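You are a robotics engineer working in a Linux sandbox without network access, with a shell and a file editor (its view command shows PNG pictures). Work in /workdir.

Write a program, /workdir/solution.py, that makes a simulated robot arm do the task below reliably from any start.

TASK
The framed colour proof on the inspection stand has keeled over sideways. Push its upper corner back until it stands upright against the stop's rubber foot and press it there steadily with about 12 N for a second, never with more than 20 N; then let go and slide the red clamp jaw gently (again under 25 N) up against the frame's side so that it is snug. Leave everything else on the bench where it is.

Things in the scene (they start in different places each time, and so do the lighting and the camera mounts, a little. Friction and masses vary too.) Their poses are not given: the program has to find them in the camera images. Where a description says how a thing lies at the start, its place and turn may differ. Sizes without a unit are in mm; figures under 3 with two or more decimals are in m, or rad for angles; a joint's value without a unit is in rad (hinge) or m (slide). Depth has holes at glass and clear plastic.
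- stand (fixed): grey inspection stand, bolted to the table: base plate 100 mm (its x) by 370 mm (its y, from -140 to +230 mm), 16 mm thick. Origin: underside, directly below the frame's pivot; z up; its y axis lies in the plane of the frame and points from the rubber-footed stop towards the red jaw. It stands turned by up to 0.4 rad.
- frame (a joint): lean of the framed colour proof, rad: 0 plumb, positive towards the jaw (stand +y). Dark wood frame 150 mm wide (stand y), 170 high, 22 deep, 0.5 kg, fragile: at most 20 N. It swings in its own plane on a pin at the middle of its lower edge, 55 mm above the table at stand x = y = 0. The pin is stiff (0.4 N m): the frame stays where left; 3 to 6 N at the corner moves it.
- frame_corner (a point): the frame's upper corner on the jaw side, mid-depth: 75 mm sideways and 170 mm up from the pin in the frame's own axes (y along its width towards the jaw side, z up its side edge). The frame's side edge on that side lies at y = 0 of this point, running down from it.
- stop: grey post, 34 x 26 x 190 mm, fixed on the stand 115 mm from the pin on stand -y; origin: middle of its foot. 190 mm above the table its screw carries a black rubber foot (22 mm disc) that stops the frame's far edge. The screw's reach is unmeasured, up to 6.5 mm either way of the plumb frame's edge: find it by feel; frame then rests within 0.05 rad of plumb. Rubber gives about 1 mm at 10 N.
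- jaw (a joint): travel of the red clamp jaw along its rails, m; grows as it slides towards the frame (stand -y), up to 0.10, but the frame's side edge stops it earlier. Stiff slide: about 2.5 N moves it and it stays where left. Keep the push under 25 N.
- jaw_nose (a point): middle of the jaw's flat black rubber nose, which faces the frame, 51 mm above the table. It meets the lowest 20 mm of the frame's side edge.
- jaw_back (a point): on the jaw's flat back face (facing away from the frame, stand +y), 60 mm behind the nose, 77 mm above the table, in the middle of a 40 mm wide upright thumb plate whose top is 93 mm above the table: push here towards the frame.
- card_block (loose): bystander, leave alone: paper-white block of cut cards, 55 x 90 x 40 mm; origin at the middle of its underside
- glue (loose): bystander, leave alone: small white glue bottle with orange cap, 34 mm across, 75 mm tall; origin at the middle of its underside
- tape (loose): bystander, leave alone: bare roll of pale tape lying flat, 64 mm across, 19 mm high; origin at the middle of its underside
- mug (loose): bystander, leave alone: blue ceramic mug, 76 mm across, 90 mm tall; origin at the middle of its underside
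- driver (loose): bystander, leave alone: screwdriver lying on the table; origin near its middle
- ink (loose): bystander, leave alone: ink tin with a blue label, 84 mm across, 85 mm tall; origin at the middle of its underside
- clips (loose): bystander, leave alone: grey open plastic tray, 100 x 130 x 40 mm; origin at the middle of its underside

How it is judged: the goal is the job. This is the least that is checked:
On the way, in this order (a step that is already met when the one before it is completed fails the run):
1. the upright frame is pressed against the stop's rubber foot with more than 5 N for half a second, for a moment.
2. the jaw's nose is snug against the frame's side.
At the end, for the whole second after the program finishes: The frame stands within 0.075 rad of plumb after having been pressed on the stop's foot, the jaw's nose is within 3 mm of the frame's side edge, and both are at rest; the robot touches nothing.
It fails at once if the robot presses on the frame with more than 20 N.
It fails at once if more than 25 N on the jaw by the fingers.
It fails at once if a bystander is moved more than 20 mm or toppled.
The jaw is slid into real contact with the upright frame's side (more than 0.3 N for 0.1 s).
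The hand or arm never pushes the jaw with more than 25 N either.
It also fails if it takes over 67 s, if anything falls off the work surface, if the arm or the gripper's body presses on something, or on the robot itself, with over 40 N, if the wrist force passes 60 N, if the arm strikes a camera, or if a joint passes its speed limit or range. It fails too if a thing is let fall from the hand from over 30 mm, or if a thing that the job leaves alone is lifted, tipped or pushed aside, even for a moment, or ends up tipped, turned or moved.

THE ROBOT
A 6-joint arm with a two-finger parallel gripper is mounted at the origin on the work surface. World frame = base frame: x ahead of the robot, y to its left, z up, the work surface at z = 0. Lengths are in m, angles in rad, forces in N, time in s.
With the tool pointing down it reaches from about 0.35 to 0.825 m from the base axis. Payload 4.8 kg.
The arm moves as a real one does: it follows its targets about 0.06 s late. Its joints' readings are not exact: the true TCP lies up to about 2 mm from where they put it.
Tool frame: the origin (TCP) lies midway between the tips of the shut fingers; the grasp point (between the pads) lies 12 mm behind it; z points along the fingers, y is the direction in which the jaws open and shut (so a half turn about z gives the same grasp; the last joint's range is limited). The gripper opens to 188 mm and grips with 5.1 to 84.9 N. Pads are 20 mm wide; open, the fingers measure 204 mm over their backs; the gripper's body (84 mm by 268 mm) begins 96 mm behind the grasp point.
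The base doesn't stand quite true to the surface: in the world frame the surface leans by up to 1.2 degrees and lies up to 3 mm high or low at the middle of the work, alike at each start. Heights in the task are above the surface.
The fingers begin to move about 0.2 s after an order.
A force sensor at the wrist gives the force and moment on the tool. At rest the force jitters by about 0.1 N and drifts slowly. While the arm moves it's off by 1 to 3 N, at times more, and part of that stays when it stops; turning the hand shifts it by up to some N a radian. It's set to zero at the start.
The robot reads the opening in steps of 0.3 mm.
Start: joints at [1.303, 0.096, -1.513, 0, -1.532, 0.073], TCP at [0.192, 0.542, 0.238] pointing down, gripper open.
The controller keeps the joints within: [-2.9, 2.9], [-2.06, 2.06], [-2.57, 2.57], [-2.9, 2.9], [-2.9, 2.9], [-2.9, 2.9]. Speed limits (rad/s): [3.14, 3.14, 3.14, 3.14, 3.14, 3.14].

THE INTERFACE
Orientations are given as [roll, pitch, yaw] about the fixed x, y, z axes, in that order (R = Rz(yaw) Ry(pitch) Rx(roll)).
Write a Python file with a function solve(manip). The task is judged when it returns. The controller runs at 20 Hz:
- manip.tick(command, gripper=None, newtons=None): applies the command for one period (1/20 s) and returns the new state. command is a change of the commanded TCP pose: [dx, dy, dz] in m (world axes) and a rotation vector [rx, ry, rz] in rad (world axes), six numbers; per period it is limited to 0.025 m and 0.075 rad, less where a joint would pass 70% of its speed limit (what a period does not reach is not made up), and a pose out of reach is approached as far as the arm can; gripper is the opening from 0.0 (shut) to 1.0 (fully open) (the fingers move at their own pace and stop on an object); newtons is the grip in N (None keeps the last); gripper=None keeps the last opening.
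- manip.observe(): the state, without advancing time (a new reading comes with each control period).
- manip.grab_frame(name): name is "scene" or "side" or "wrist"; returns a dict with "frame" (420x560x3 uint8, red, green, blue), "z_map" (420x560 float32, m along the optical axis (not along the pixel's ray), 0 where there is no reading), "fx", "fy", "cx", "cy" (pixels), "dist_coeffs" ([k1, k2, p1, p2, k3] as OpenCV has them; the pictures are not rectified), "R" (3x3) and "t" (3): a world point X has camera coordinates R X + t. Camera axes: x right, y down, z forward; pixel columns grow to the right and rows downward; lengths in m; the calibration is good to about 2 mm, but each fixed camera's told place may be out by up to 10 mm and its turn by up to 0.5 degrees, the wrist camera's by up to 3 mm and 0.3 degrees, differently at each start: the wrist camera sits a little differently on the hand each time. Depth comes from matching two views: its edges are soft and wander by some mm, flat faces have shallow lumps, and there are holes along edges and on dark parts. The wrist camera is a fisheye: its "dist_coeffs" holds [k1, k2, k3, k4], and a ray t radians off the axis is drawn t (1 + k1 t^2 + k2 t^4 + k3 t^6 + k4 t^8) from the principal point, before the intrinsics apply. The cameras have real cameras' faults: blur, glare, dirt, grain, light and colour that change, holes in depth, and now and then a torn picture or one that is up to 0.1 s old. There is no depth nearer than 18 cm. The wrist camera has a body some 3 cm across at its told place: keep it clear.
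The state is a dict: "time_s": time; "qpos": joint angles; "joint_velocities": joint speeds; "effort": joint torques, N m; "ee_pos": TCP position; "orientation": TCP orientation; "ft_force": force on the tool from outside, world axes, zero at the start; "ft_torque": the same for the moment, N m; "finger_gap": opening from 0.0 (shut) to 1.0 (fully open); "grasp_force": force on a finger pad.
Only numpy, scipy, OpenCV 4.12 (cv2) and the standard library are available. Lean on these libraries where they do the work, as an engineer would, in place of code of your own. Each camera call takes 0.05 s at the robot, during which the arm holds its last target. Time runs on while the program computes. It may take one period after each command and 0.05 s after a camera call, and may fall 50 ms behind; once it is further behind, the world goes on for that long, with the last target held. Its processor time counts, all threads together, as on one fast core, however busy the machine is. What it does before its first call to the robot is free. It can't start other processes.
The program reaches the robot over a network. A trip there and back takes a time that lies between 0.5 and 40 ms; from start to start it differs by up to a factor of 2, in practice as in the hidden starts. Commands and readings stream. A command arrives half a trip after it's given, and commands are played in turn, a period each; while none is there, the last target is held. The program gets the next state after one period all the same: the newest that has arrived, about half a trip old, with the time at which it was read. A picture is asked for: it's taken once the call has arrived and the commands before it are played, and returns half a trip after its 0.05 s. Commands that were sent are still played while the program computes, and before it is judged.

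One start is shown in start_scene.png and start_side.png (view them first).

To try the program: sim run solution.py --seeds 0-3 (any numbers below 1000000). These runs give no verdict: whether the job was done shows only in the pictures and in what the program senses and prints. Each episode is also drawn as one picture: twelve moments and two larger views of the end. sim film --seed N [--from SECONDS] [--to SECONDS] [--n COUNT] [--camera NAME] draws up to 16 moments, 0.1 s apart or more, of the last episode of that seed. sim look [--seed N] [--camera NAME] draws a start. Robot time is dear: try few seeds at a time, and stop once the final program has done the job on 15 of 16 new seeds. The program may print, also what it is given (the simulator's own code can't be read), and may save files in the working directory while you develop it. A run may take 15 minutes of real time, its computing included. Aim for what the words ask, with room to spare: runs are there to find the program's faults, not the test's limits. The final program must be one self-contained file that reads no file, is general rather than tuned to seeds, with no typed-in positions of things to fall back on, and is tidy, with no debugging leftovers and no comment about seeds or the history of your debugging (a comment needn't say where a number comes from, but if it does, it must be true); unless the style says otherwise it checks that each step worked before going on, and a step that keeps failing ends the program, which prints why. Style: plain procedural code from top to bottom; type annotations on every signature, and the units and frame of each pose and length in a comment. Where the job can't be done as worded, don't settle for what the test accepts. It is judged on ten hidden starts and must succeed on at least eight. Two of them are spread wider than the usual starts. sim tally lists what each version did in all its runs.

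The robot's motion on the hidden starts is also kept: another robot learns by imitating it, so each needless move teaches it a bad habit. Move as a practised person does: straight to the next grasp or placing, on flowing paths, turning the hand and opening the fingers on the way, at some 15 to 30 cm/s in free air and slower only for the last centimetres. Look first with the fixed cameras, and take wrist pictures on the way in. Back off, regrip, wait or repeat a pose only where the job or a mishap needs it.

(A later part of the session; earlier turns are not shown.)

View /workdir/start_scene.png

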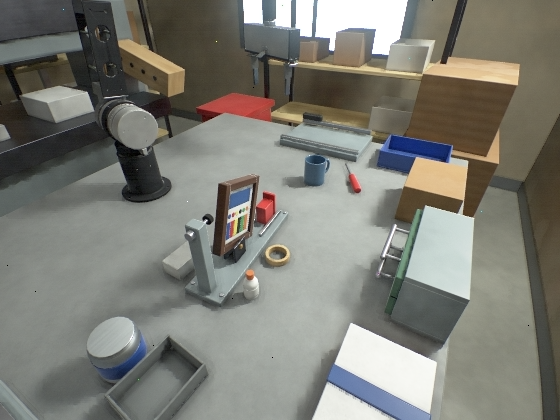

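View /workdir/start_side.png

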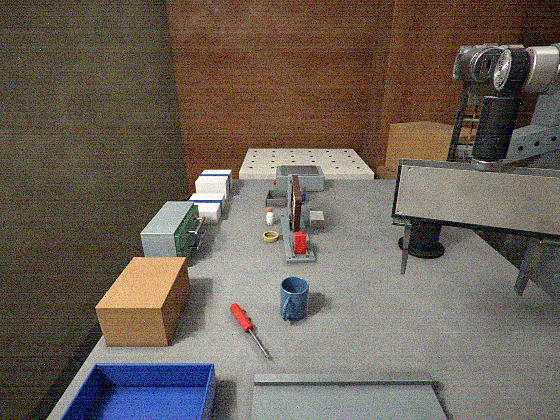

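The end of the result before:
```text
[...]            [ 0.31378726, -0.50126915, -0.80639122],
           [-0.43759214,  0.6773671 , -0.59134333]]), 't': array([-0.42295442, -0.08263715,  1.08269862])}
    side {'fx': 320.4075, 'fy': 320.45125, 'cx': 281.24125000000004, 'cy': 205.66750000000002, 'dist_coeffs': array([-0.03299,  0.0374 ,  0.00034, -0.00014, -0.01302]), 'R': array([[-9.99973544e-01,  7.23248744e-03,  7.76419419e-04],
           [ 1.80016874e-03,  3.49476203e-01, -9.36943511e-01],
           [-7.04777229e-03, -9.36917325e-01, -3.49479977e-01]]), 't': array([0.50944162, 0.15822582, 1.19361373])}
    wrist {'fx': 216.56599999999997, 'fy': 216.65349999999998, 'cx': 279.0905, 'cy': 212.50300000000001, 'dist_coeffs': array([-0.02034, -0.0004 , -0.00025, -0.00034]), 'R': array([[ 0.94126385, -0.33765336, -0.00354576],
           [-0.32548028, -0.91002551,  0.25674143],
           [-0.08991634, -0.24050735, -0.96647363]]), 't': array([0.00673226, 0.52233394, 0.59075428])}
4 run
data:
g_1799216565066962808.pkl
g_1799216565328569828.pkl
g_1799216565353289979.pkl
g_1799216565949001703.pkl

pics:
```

```bash
cd /workdir; cat > v.py <<'E'
import pickle,glob,cv2,numpy as np
rows=[]
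for f in sorted(glob.glob('data/g_*')):
    d=pickle.load(open(f,'rb'))
    c=d['scene']; print(-c['R'].T@c['t'], -d['side']['R'].T@d['side']['t'], -d['wrist']['R'].T@d['wrist']['t'])
    r=[]
    for n,(x,y,w) in (('scene',(140,130,200)),('side',(215,140,150))):
        c=d[n]
        r.append(cv2.resize(c['frame'][y:y+w,x:x+w,::-1],(450,450),interpolation=cv2.INTER_CUBIC))
        z=c['z_map'][y:y+w,x:x+w]
        m=np.median(z[z>0])
        im=cv2.applyColorMap(np.clip((z-m+.3)/.6*255,0,255).astype('u1'),cv2.COLORMAP_TURBO); im[z==0]=0
        r.append(cv2.resize(im,(450,450),interpolation=cv2.INTER_NEAREST))
    rows.append(np.hstack(r))
cv2.imwrite('a.png',np.vstack(rows))
cv2.imwrite('b.png',np.hstack([d[n]['frame'][:,:,::-1] for n in('scene','side','wrist')]))
E
python3 v.py; sim look --seed 5; ls pics
```

View /workdir/a.png

View /workdir/b.png

```text
[ 0.85611134 -0.54707803  0.57073168] [0.51755562 1.0593367  0.56499722] [0.21679103 0.61969113 0.43686754]
[ 0.83745583 -0.54168536  0.58717227] [0.53811304 1.03161487 0.56293764] [0.21678844 0.61969035 0.43686518]
[ 0.85500365 -0.53119064  0.5680129 ] [0.53535088 1.05195654 0.60151867] [0.21679041 0.61969173 0.43686797]
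[ 0.84264175 -0.56476267  0.54688118] [0.53733353 1.04609253 0.57870334] [0.21678992 0.61969112 0.4368673 ]
picture: /workdir/pics/look_1.png
look_1.png
```

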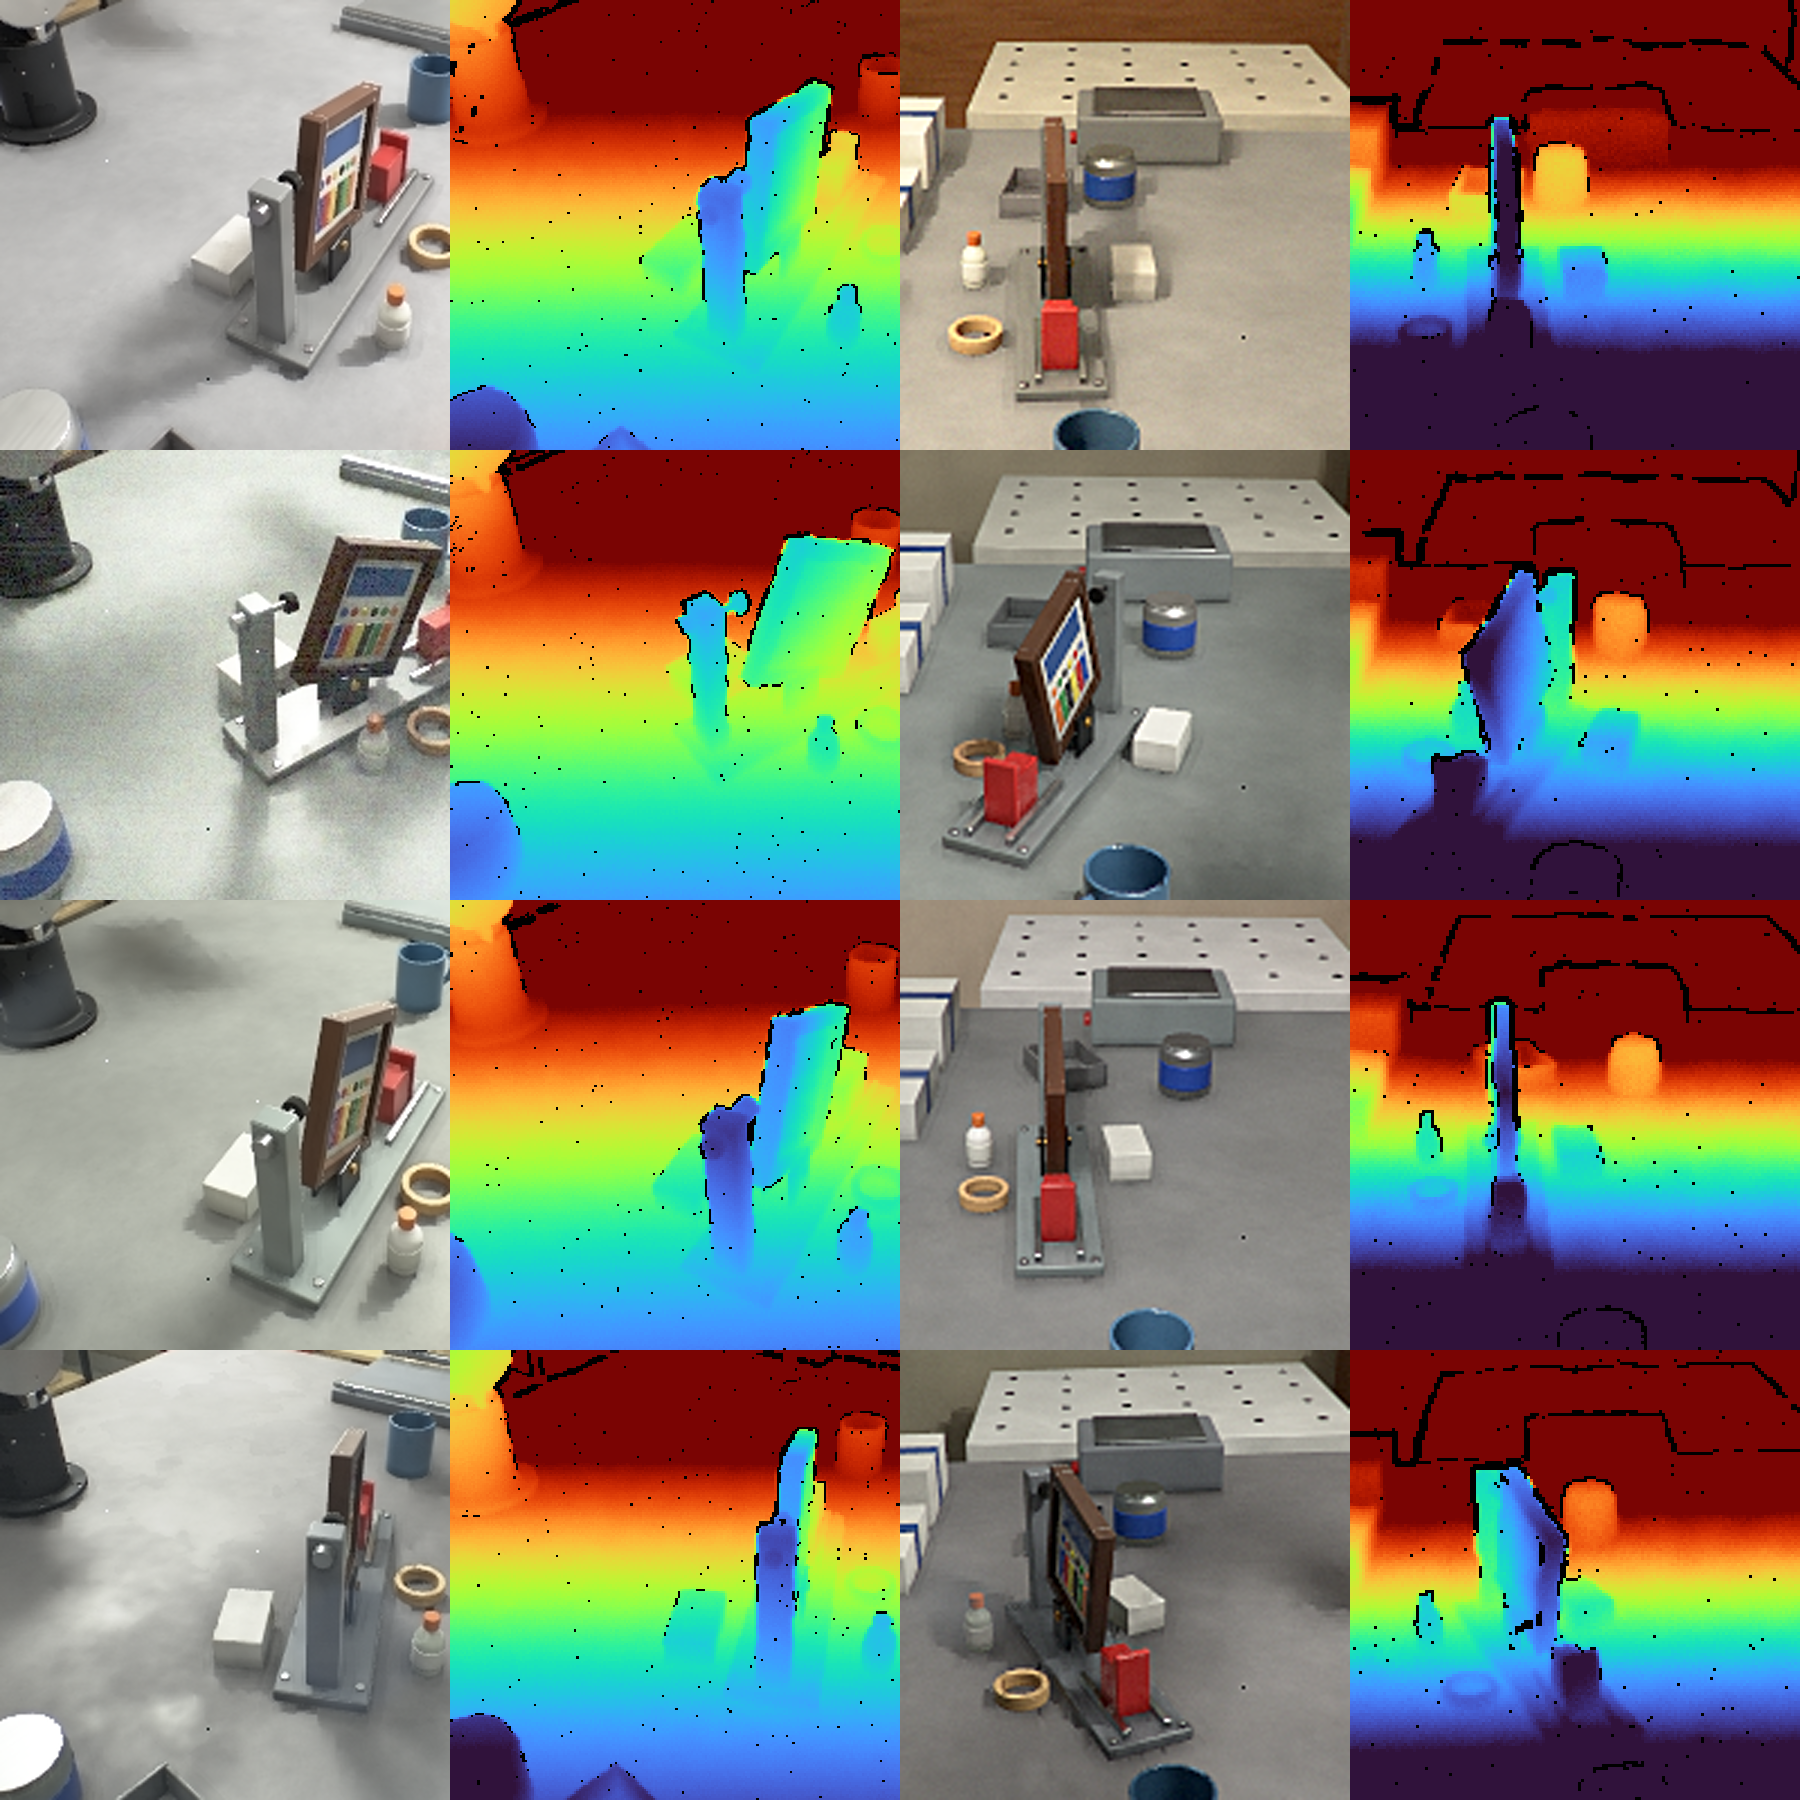

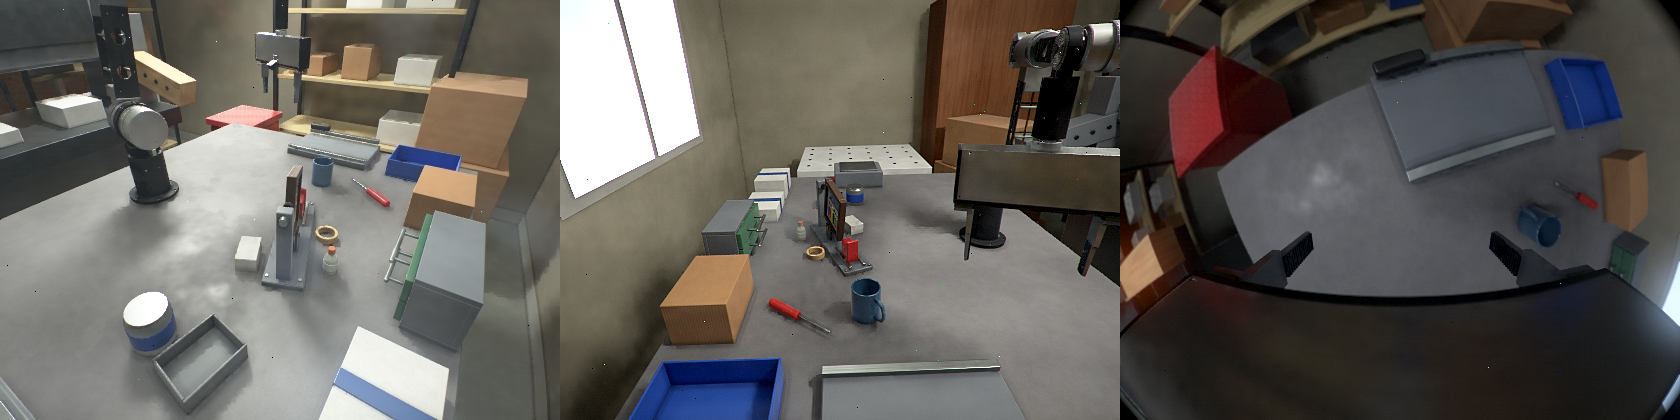

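```bash
cd /workdir; cat > v2.py <<'E'
import pickle,glob,cv2,numpy as np
def cloud(c):
    v,u=np.nonzero(c['z_map']>0); z=c['z_map'][v,u]
    K=np.array([[c['fx'],0,c['cx']],[0,c['fy'],c['cy']],[0,0,1]])
    p=np.stack([u,v],1).astype('f8')[:,None]
    r=(cv2.fisheye.undistortPoints(p,K,c['dist_coeffs']) if len(c['dist_coeffs'])==4 else cv2.undistortPoints(p,K,c['dist_coeffs']))[:,0]
    P=np.c_[r*z[:,None],z]
    return (P-c['t'])@c['R'],c['frame'][v,u]
if __name__=='__main__':
  rows=[]
  for f in sorted(glob.glob('data/g_*')):
    d=pickle.load(open(f,'rb'))
    r=[]
    for n in('scene','side'):
        P,C=cloud(d[n])
        m=(abs(P[:,2])<.025)&(P[:,0]>.2)&(P[:,0]<.8)&(abs(P[:,1])<.4)
        A=np.c_[P[m,:2]-[.55,0],np.ones(m.sum())];z=P[m,2];w=np.ones(len(z),bool)
        for t in(.01,.005,.003,.003): k=np.linalg.lstsq(A[w],z[w])[0]; w=abs(A@k-z)<t
        print(n,k,np.std((A@k-z)[w]))
        o=np.argsort(P[:,2]);P=P[o];o=P[:,2]<.3;P=P[o]
        im=np.zeros((450,700,3),'u1')
        a=((P[:,1]+.7)*500).astype(int);b=((P[:,0]-.1)*500).astype(int);m=(a>=0)&(a<700)&(b>=0)&(b<450)
        im[b[m],a[m]]=cv2.applyColorMap(np.clip(P[m,2]/.28*255+10,0,255).astype('u1'),cv2.COLORMAP_TURBO)[:,0]
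        r.append(im)
    rows.append(np.hstack(r))
  cv2.imwrite('a.png',np.vstack(rows))
E
python3 v2.py
```

View /workdir/a.png

```text
scene [ 0.00906968 -0.01667456 -0.00600945] 0.001152813940448414
side [ 0.00770598 -0.02272097  0.00533743] 0.0013416307954824261
scene [ 0.0002607  -0.00810605  0.0110085 ] 0.0011372432724814
side [-0.00117483 -0.00997867 -0.00938897] 0.0013053407792391672
scene [ 0.00521143 -0.00710535 -0.00323862] 0.0011263278970092164
side [ 0.01221963 -0.01066057 -0.00617042] 0.00138044925743144
scene [ 0.00725298 -0.01096997 -0.00549396] 0.0011248532091682048
side [ 0.00251593 -0.01671421 -0.00473521] 0.0013266492510879946
```

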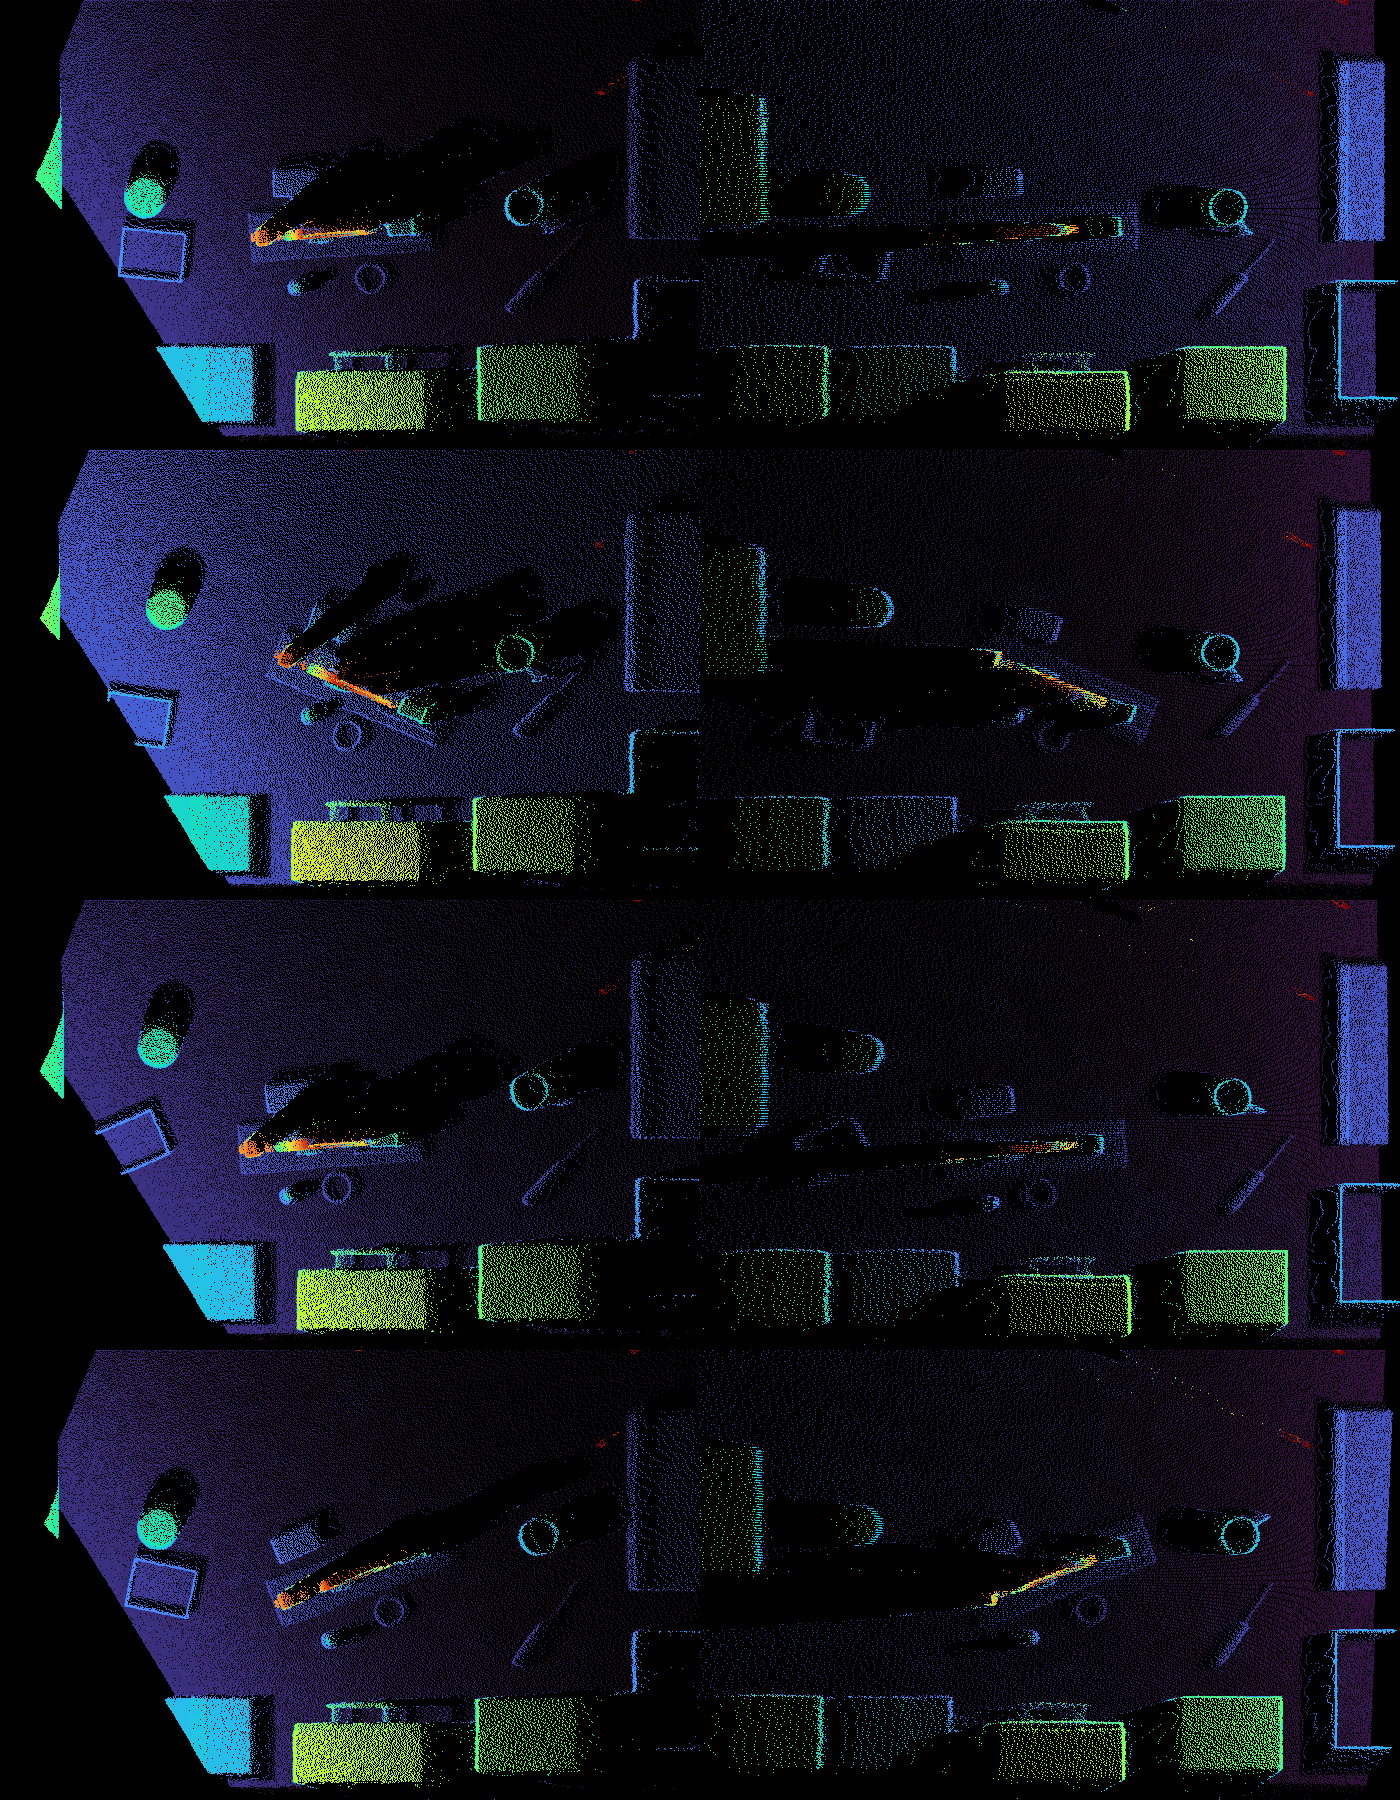

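```bash
cd /workdir; cat > lib.py <<'E'
import cv2, numpy as np
from scipy import ndimage
from scipy.optimize import least_squares
from scipy.spatial.transform import Rotation as Rot
def cloud(c,step=1):
    z=c['z_map'][::step,::step]
    v,u=np.nonzero(z>0); z=z[v,u]; v=v*step;u=u*step
    K=np.array([[c['fx'],0,c['cx']],[0,c['fy'],c['cy']],[0,0,1]])
    p=np.stack([u,v],1).astype('f8')[:,None]
    r=(cv2.fisheye.undistortPoints(p,K,c['dist_coeffs']) if len(c['dist_coeffs'])==4 else cv2.undistortPoints(p,K,c['dist_coeffs']))[:,0]
    P=np.c_[r*z[:,None],z]
    return (P-c['t'])@c['R'],c['frame'][v,u]
def plane(P):
    r=np.hypot(P[:,0],P[:,1])
    Q=P[(abs(P[:,2])<.035)&(r>.25)&(r<.85)][::5]
    A=np.c_[Q[:,:2],np.ones(len(Q))];w=np.ones(len(Q),bool)
    for t in(.012,.006,.003,.003): k=np.linalg.lstsq(A[w],Q[w,2])[0]; w=abs(A@k-Q[:,2])<t
    return k
def level(P):
    k=plane(P); Q=P.copy(); Q[:,2]-=P[:,:2]@k[:2]+k[2]; return Q
def box(P,c,h):
    d=abs(P-c)-h
    return np.linalg.norm(np.maximum(d,0),axis=1)+np.minimum(d.max(1),0)
def tostand(P,p):
    return (P-[p[0],p[1],0])@Rot.from_euler('z',p[2]).as_matrix()
def sdf(p,P):
    S=tostand(P,p)
    F=(S-[0,0,.055])@Rot.from_euler('x',-p[3]).as_matrix()
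    return np.minimum(box(F,[0,0,.085],[.011,.075,.085]),box(S,[0,-.115,.111],[.017,.013,.095]))
def coarse(P):
    r=np.hypot(P[:,0],P[:,1])
    T=P[(P[:,2]>.11)&(P[:,2]<.3)&(r>.25)&(r<.9)]
    ij=((T[:,:2]+1)/.01).astype(int)
    g=np.zeros((200,200),int);np.add.at(g,tuple(ij.T),1)
    lab,n=ndimage.label(ndimage.binary_dilation(g>2,iterations=3))
    l=lab[tuple(ij.T)]
    for i in range(1,n+1):
        Q=T[l==i]
        if len(Q)<100: continue
        m=Q[:,:2].mean(0);w,V=np.linalg.eigh(np.cov(Q[:,:2].T))
        if w[0]**.5<.018 and w[1]**.5>.04 and .2<np.percentile(Q[:,2],98)<.28:
            y=V[:,1]*np.sign(V[1,1]); s=(Q[:,:2]-m)@y
            o=m+y*(np.percentile(s,2)+.128)
            f=least_squares(sdf,[*o,np.arctan2(-y[0],y[1]),.3],args=(Q,),loss='soft_l1',f_scale=.003)
            return f.x
def draw(S,C):
    im=np.zeros((600,1300,3),'u1')
    m=(abs(S[:,0])<.06)&(S[:,2]>-.01)&(S[:,2]<.28)&(S[:,1]>-.16)&(S[:,1]<.3)
    S=S[m];C=C[m]
    for y in range(-150,300,50): cv2.line(im,(2*(y+160),0),(2*(y+160),600),(60,60,60))
    for z in range(0,300,50): cv2.line(im,(0,570-2*z),(1300,570-2*z),(60,60,60))
    for x in(-20,-11,11,20): cv2.line(im,(1100+2*x,0),(1100+2*x,600),(60,60,60))
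    for s,c in zip(S*2000,C):
        c=tuple(int(min(255,v+50)) for v in c[::-1])
        cv2.circle(im,(int(s[1]+320),int(570-s[2])),1,c,-1)
        if s[1]>-100: cv2.circle(im,(int(s[0]+1100),int(570-s[2])),1,c,-1)
    return im
E
cat > v3.py <<'E'
from lib import *
import pickle,glob
rows=[]
for f in sorted(glob.glob('data/g_*')):
    d=pickle.load(open(f,'rb'))
    cl=[cloud(d[n]) for n in('scene','side')]
    P=np.vstack([level(c[0]) for c in cl]);C=np.vstack([c[1] for c in cl])
    p=coarse(P);print(p)
    rows.append(draw(tostand(P,p),C))
cv2.imwrite('a.png',np.vstack(rows[:3]))
E
python3 v3.py
```

View /workdir/a.png

```text
[ 0.56049527 -0.05812284  0.09740684  0.21134374]
[ 0.55768181 -0.01521559 -0.375754    0.37073603]
[ 0.59717528 -0.08000533 -0.01255421  0.38670121]
[ 0.55397391 -0.01990037  0.37260091  0.25687405]
/workdir/lib.py:54: RuntimeWarning: overflow encountered in scalar add
  c=tuple(int(min(255,v+50)) for v in c[::-1])
```

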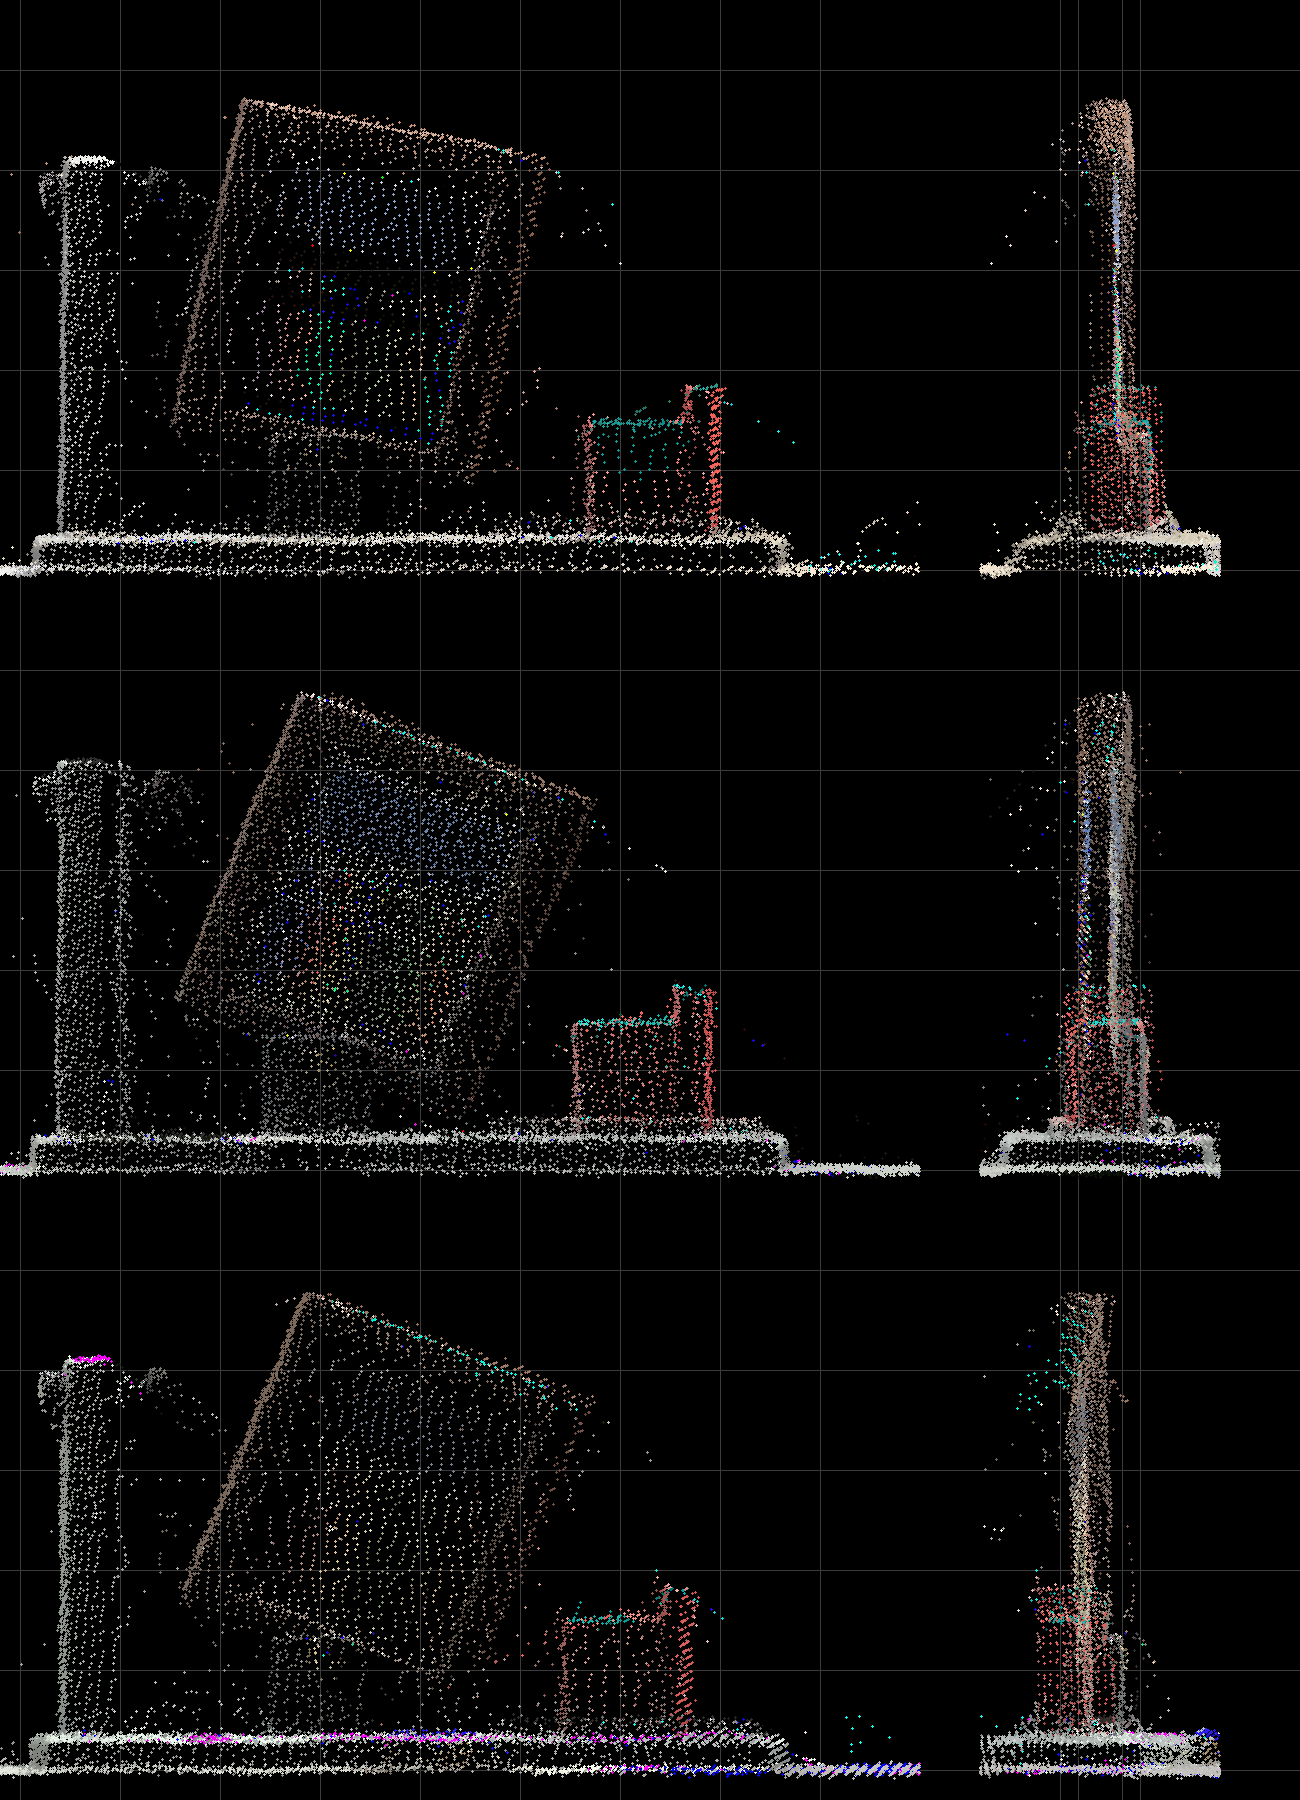

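```bash
cd /workdir; cp lib.py exp1.py; cat >> exp1.py <<'E'
import pickle,time
def solve(manip):
    d={n:manip.grab_frame(n) for n in('scene','side')}
    p=coarse(np.vstack([level(cloud(d[n],2)[0]) for n in('scene','side')]));print(p)
    s=manip.observe();print(s['time_s'])
    pos=s['ee_pos'].copy();R=Rot.from_euler('xyz',s['orientation'])
    Rs=Rot.from_euler('z',p[2]);T=.4
    Rt=Rs*Rot.from_matrix(np.array([[0,np.cos(T),-np.sin(T)],[1,0,0],[0,-np.sin(T),-np.cos(T)]]).T)
    log=[];d['w']=[];d['p']=p
    for tgt,n in(([-.09,.26,.26],45),([-.04,.21,.24],15),([0,.18,.22],15),([0,.17,.19],12)):
        g=Rs.apply(tgt)+[p[0],p[1],0];dp=g-pos;dr=(Rt*R.inv()).as_rotvec()
        u=np.linspace(0,1,n+1);u=np.diff(3*u**2-2*u**3)
        for a in list(u)+[0]*8:
            s=manip.tick(np.r_[dp*a,dr*a],gripper=0.);log.append(np.r_[s['time_s'],s['ee_pos'],s['ft_force'],s['finger_gap'],s['qpos']])
        pos=g;R=Rt;print(g-s['ee_pos'])
        d['w'].append(manip.grab_frame('wrist'))
    d['log']=np.array(log)
    pickle.dump(d,open('data/w_%d.pkl'%time.time_ns(),'wb'))
E
sim run exp1.py --seeds 1-2; cat > v4.py <<'E'
from lib import *
import pickle,glob
np.set_printoptions(precision=3,suppress=True,linewidth=200)
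rows=[]
for f in sorted(glob.glob('data/w_*')):
    d=pickle.load(open(f,'rb'))
    rows.append(np.hstack([c['frame'][:,:,::-1] for c in d['w']]))
    r=[]
    for c in d['w']:
        z=c['z_map'];im=cv2.applyColorMap(np.clip((z-.1)/.6*255,0,255).astype('u1'),cv2.COLORMAP_TURBO); im[z==0]=0;r.append(im)
    rows.append(np.hstack(r))
print(d['log'][::2])
cv2.imwrite('a.png',np.vstack(rows))
E
python3 v4.py
```

View /workdir/a.png

```text
seed 1: ran (7.67 s)
  peaks (forces smoothed over 0.04 s; joint_speed as a share of its limit): {'wrist_N': 3.04, 'joint_speed': 0.25}
  printed:
    [ 0.55392153 -0.01998587  0.36922822  0.25382846]
    0.1333
    [-0.00014363  0.00022882 -0.00310954]
    [-0.00056498  0.00139725 -0.00298929]
    [-0.00058655  0.00156152 -0.00302993]
    [-1.65894402e-04 -6.14827953e-05 -3.19522025e-03]
seed 2: ran (7.72 s)
  peaks (forces smoothed over 0.04 s; joint_speed as a share of its limit): {'wrist_N': 2.65, 'joint_speed': 0.22}
  printed:
    [ 0.59724911 -0.07991728 -0.01306237  0.38826933]
    0.1417
    [-0.00017744  0.00080835 -0.0031131 ]
    [-0.00048838  0.00161499 -0.00303076]
    [-0.0003163   0.00139502 -0.00299378]
    [-1.52334002e-04  3.14582351e-07 -2.86345424e-03]
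seed 1 drawn, picture: /workdir/pics/film_6_1.png
seed 2 drawn, picture: /workdir/pics/film_6_2.png
2 run
[[ 0.192  0.192  0.542  0.235  0.179 -0.029 -0.068  1.     1.3    0.101 -1.513  0.005 -1.532  0.073]
 [ 0.292  0.192  0.542  0.235 -0.159  0.354 -0.064  1.     1.3    0.101 -1.513  0.005 -1.532  0.07 ]
 [ 0.392  0.194  0.54   0.237 -0.278  0.741 -0.382  0.991  1.296  0.098 -1.513  0.003 -1.535  0.055]
 [ 0.492  0.203  0.531  0.24   0.492 -0.321 -0.059  0.891  1.28   0.091 -1.516 -0.    -1.547  0.03 ]
 [ 0.592  0.214  0.518  0.241 -0.293  0.446  0.307  0.766  1.256  0.083 -1.523 -0.003 -1.561 -0.003]
 [ 0.692  0.227  0.503  0.242  0.093  0.778 -0.234  0.638  1.227  0.076 -1.529 -0.007 -1.577 -0.045]
 [ 0.792  0.243  0.486  0.243 -0.349 -0.15   0.716  0.509  1.194  0.069 -1.535 -0.014 -1.596 -0.094]
 [ 0.892  0.26   0.467  0.245  0.61  -0.632  0.731  0.381  1.157  0.064 -1.541 -0.023 -1.615 -0.15 ]
 [ 0.992  0.279  0.446  0.246  0.087  0.777  0.749  0.253  1.116  0.06  -1.545 -0.034 -1.635 -0.21 ]
 [ 1.092  0.299  0.424  0.248  0.313 -0.207  0.267  0.123  1.073  0.058 -1.547 -0.049 -1.655 -0.276]
 [ 1.192  0.32   0.401  0.249 -1.026 -0.701  0.288  0.02   1.027  0.058 -1.548 -0.067 -1.674 -0.344]
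 [ 1.292  0.34   0.376  0.252  0.666 -1.153 -0.041  0.003  0.981  0.058 -1.548 -0.088 -1.691 -0.413]
 [ 1.392  0.361  0.351  0.253  0.25  -0.904 -1.475  0.003  0.935  0.062 -1.548 -0.111 -1.705 -0.482]
 [ 1.492  0.382  0.327  0.254  0.981 -0.24  -0.659  0.003  0.889  0.07  -1.544 -0.136 -1.717 -0.551]
 [ 1.592  0.403  0.303  0.255  0.254  1.582  0.024  0.003  0.844  0.081 -1.536 -0.162 -1.725 -0.618]
 [ 1.692  0.424  0.279  0.257  0.347 -0.287 -0.659  0.003  0.799  0.093 -1.528 -0.189 -1.732 -0.681]
 [ 1.792  0.443  0.258  0.258 -0.432  0.433 -0.501  0.003  0.76   0.106 -1.518 -0.215 -1.735 -0.74 ]
 [ 1.892  0.46   0.238  0.26   0.065 -0.144  0.971  0.003  0.726  0.12  -1.508 -0.24  -1.737 -0.794]
 [ 1.992  0.475  0.221  0.261 -0.662  0.339 -0.568  0.003  0.695  0.133 -1.498 -0.262 -1.737 -0.841]
 [ 2.092  0.487  0.206  0.262  0.648 -0.14  -0.114  0.003  0.67   0.145 -1.488 -0.282 -1.737 -0.881]
 [ 2.192  0.497  0.194  0.263  0.08   0.192  0.068  0.003  0.65   0.156 -1.48  -0.298 -1.737 -0.912]
 [ 2.292  0.505  0.185  0.263  0.845 -0.196 -0.315  0.003  0.636  0.165 -1.473 -0.311 -1.737 -0.934]
 [ 2.392  0.509  0.181  0.263  0.152 -0.266 -0.049  0.003  0.629  0.171 -1.468 -0.318 -1.735 -0.946]
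 [ 2.492  0.51   0.18   0.263 -0.082  0.313 -0.181  0.003  0.628  0.173 -1.467 -0.32  -1.735 -0.949]
 [ 2.592  0.511  0.181  0.263 -0.025  0.214 -0.159  0.003  0.628  0.173 -1.467 -0.32  -1.735 -0.949]
 [ 2.692  0.511  0.18   0.263 -0.02   0.142 -0.01   0.003  0.628  0.174 -1.466 -0.32  -1.735 -0.949]
 [ 2.792  0.511  0.18   0.263  0.079  0.114 -0.15   0.003  0.628  0.174 -1.466 -0.32  -1.735 -0.949]
 [ 2.967  0.511  0.18   0.263 -0.264 -0.102  0.273  0.003  0.628  0.174 -1.466 -0.321 -1.734 -0.949]
 [ 3.067  0.514  0.18   0.262 -0.534  0.426  0.263  0.003  0.626  0.177 -1.465 -0.322 -1.729 -0.956]
 [ 3.167  0.52   0.175  0.259 -0.121  0.72   0.115  0.003  0.613  0.183 -1.464 -0.325 -1.719 -0.97 ]
 [ 3.267  0.53   0.163  0.255 -0.307 -0.064 -0.166  0.003  0.587  0.192 -1.462 -0.33  -1.707 -0.988]
 [ 3.367  0.54   0.151  0.251 -0.177 -0.232  0.177  0.003  0.561  0.202 -1.458 -0.335 -1.693 -1.008]
 [ 3.467  0.55   0.138  0.247 -0.2   -0.871 -0.377  0.003  0.534  0.213 -1.454 -0.339 -1.681 -1.025]
 [ 3.567  0.557  0.132  0.244  0.237  0.509 -0.121  0.003  0.519  0.221 -1.45  -0.341 -1.672 -1.039]
 [ 3.667  0.56   0.129  0.243  0.417 -0.739 -0.079  0.003  0.512  0.225 -1.447 -0.343 -1.667 -1.045]
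 [ 3.767  0.56   0.129  0.243 -0.273  0.343  0.169  0.003  0.513  0.225 -1.447 -0.343 -1.667 -1.046]
 [ 3.867  0.56   0.129  0.243 -0.13   0.326  0.196  0.003  0.513  0.225 -1.447 -0.343 -1.667 -1.046]
 [ 3.967  0.56   0.129  0.243 -0.282  0.298  0.034  0.003  0.513  0.225 -1.447 -0.343 -1.667 -1.046]
 [ 4.142  0.56   0.129  0.243 -0.142  0.056  0.226  0.003  0.513  0.225 -1.447 -0.343 -1.667 -1.046]
 [ 4.242  0.561  0.13   0.243 -0.041 -0.121  0.525  0.003  0.513  0.226 -1.446 -0.343 -1.666 -1.048]
 [ 4.342  0.565  0.13   0.241  0.028  0.418  0.229  0.003  0.511  0.233 -1.442 -0.344 -1.66  -1.054]
 [ 4.442  0.571  0.127  0.237 -0.525  1.796 -0.057  0.003  0.503  0.244 -1.436 -0.346 -1.651 -1.064]
 [ 4.542  0.579  0.118  0.233 -0.562  0.131  0.151  0.003  0.484  0.257 -1.429 -0.35  -1.642 -1.076]
 [ 4.642  0.588  0.108  0.229  0.229  0.032  0.526  0.003  0.463  0.271 -1.42  -0.352 -1.632 -1.087]
 [ 4.742  0.595  0.102  0.226  0.166  0.613 -0.014  0.003  0.449  0.282 -1.413 -0.354 -1.624 -1.096]
 [ 4.842  0.599  0.099  0.223  0.538  0.046 -0.265  0.003  0.442  0.29  -1.408 -0.355 -1.619 -1.102]
 [ 4.942  0.6    0.099  0.223  0.083  0.162 -0.127  0.003  0.441  0.292 -1.407 -0.355 -1.618 -1.104]
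 [ 5.042  0.6    0.099  0.223 -0.213 -0.065 -0.191  0.003  0.441  0.292 -1.406 -0.355 -1.618 -1.104]
 [ 5.142  0.6    0.099  0.223  0.129 -0.217  0.25   0.003  0.441  0.292 -1.406 -0.355 -1.618 -1.104]
 [ 5.242  0.6    0.099  0.223  0.031 -0.125 -0.045  0.003  0.441  0.292 -1.406 -0.355 -1.618 -1.104]
 [ 5.425  0.6    0.099  0.223 -0.422  0.278 -0.006  0.003  0.441  0.292 -1.406 -0.355 -1.618 -1.104]
 [ 5.525  0.602  0.099  0.222 -0.453  0.364  1.666  0.003  0.441  0.292 -1.408 -0.356 -1.611 -1.104]
 [ 5.625  0.601  0.099  0.215 -0.23   0.49   0.209  0.003  0.441  0.292 -1.421 -0.356 -1.599 -1.103]
 [ 5.725  0.6    0.097  0.207  0.409 -0.048  0.295  0.003  0.439  0.292 -1.437 -0.356 -1.585 -1.101]
 [ 5.825  0.6    0.094  0.199  0.15  -0.082 -0.253  0.003  0.435  0.292 -1.451 -0.357 -1.572 -1.099]
 [ 5.925  0.599  0.092  0.194 -0.307 -0.496 -0.29   0.003  0.432  0.292 -1.461 -0.357 -1.563 -1.098]
 [ 6.025  0.599  0.091  0.193  0.028  0.107 -0.057  0.003  0.43   0.292 -1.463 -0.357 -1.56  -1.097]
 [ 6.125  0.6    0.09   0.193  0.119  0.155 -0.033  0.003  0.43   0.292 -1.463 -0.358 -1.56  -1.097]
 [ 6.225  0.6    0.09   0.193  0.084  0.188  0.177  0.003  0.43   0.292 -1.463 -0.358 -1.56  -1.097]
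 [ 6.325  0.6    0.09   0.193  0.201  0.05   0.121  0.003  0.429  0.292 -1.463 -0.358 -1.56  -1.097]]
```

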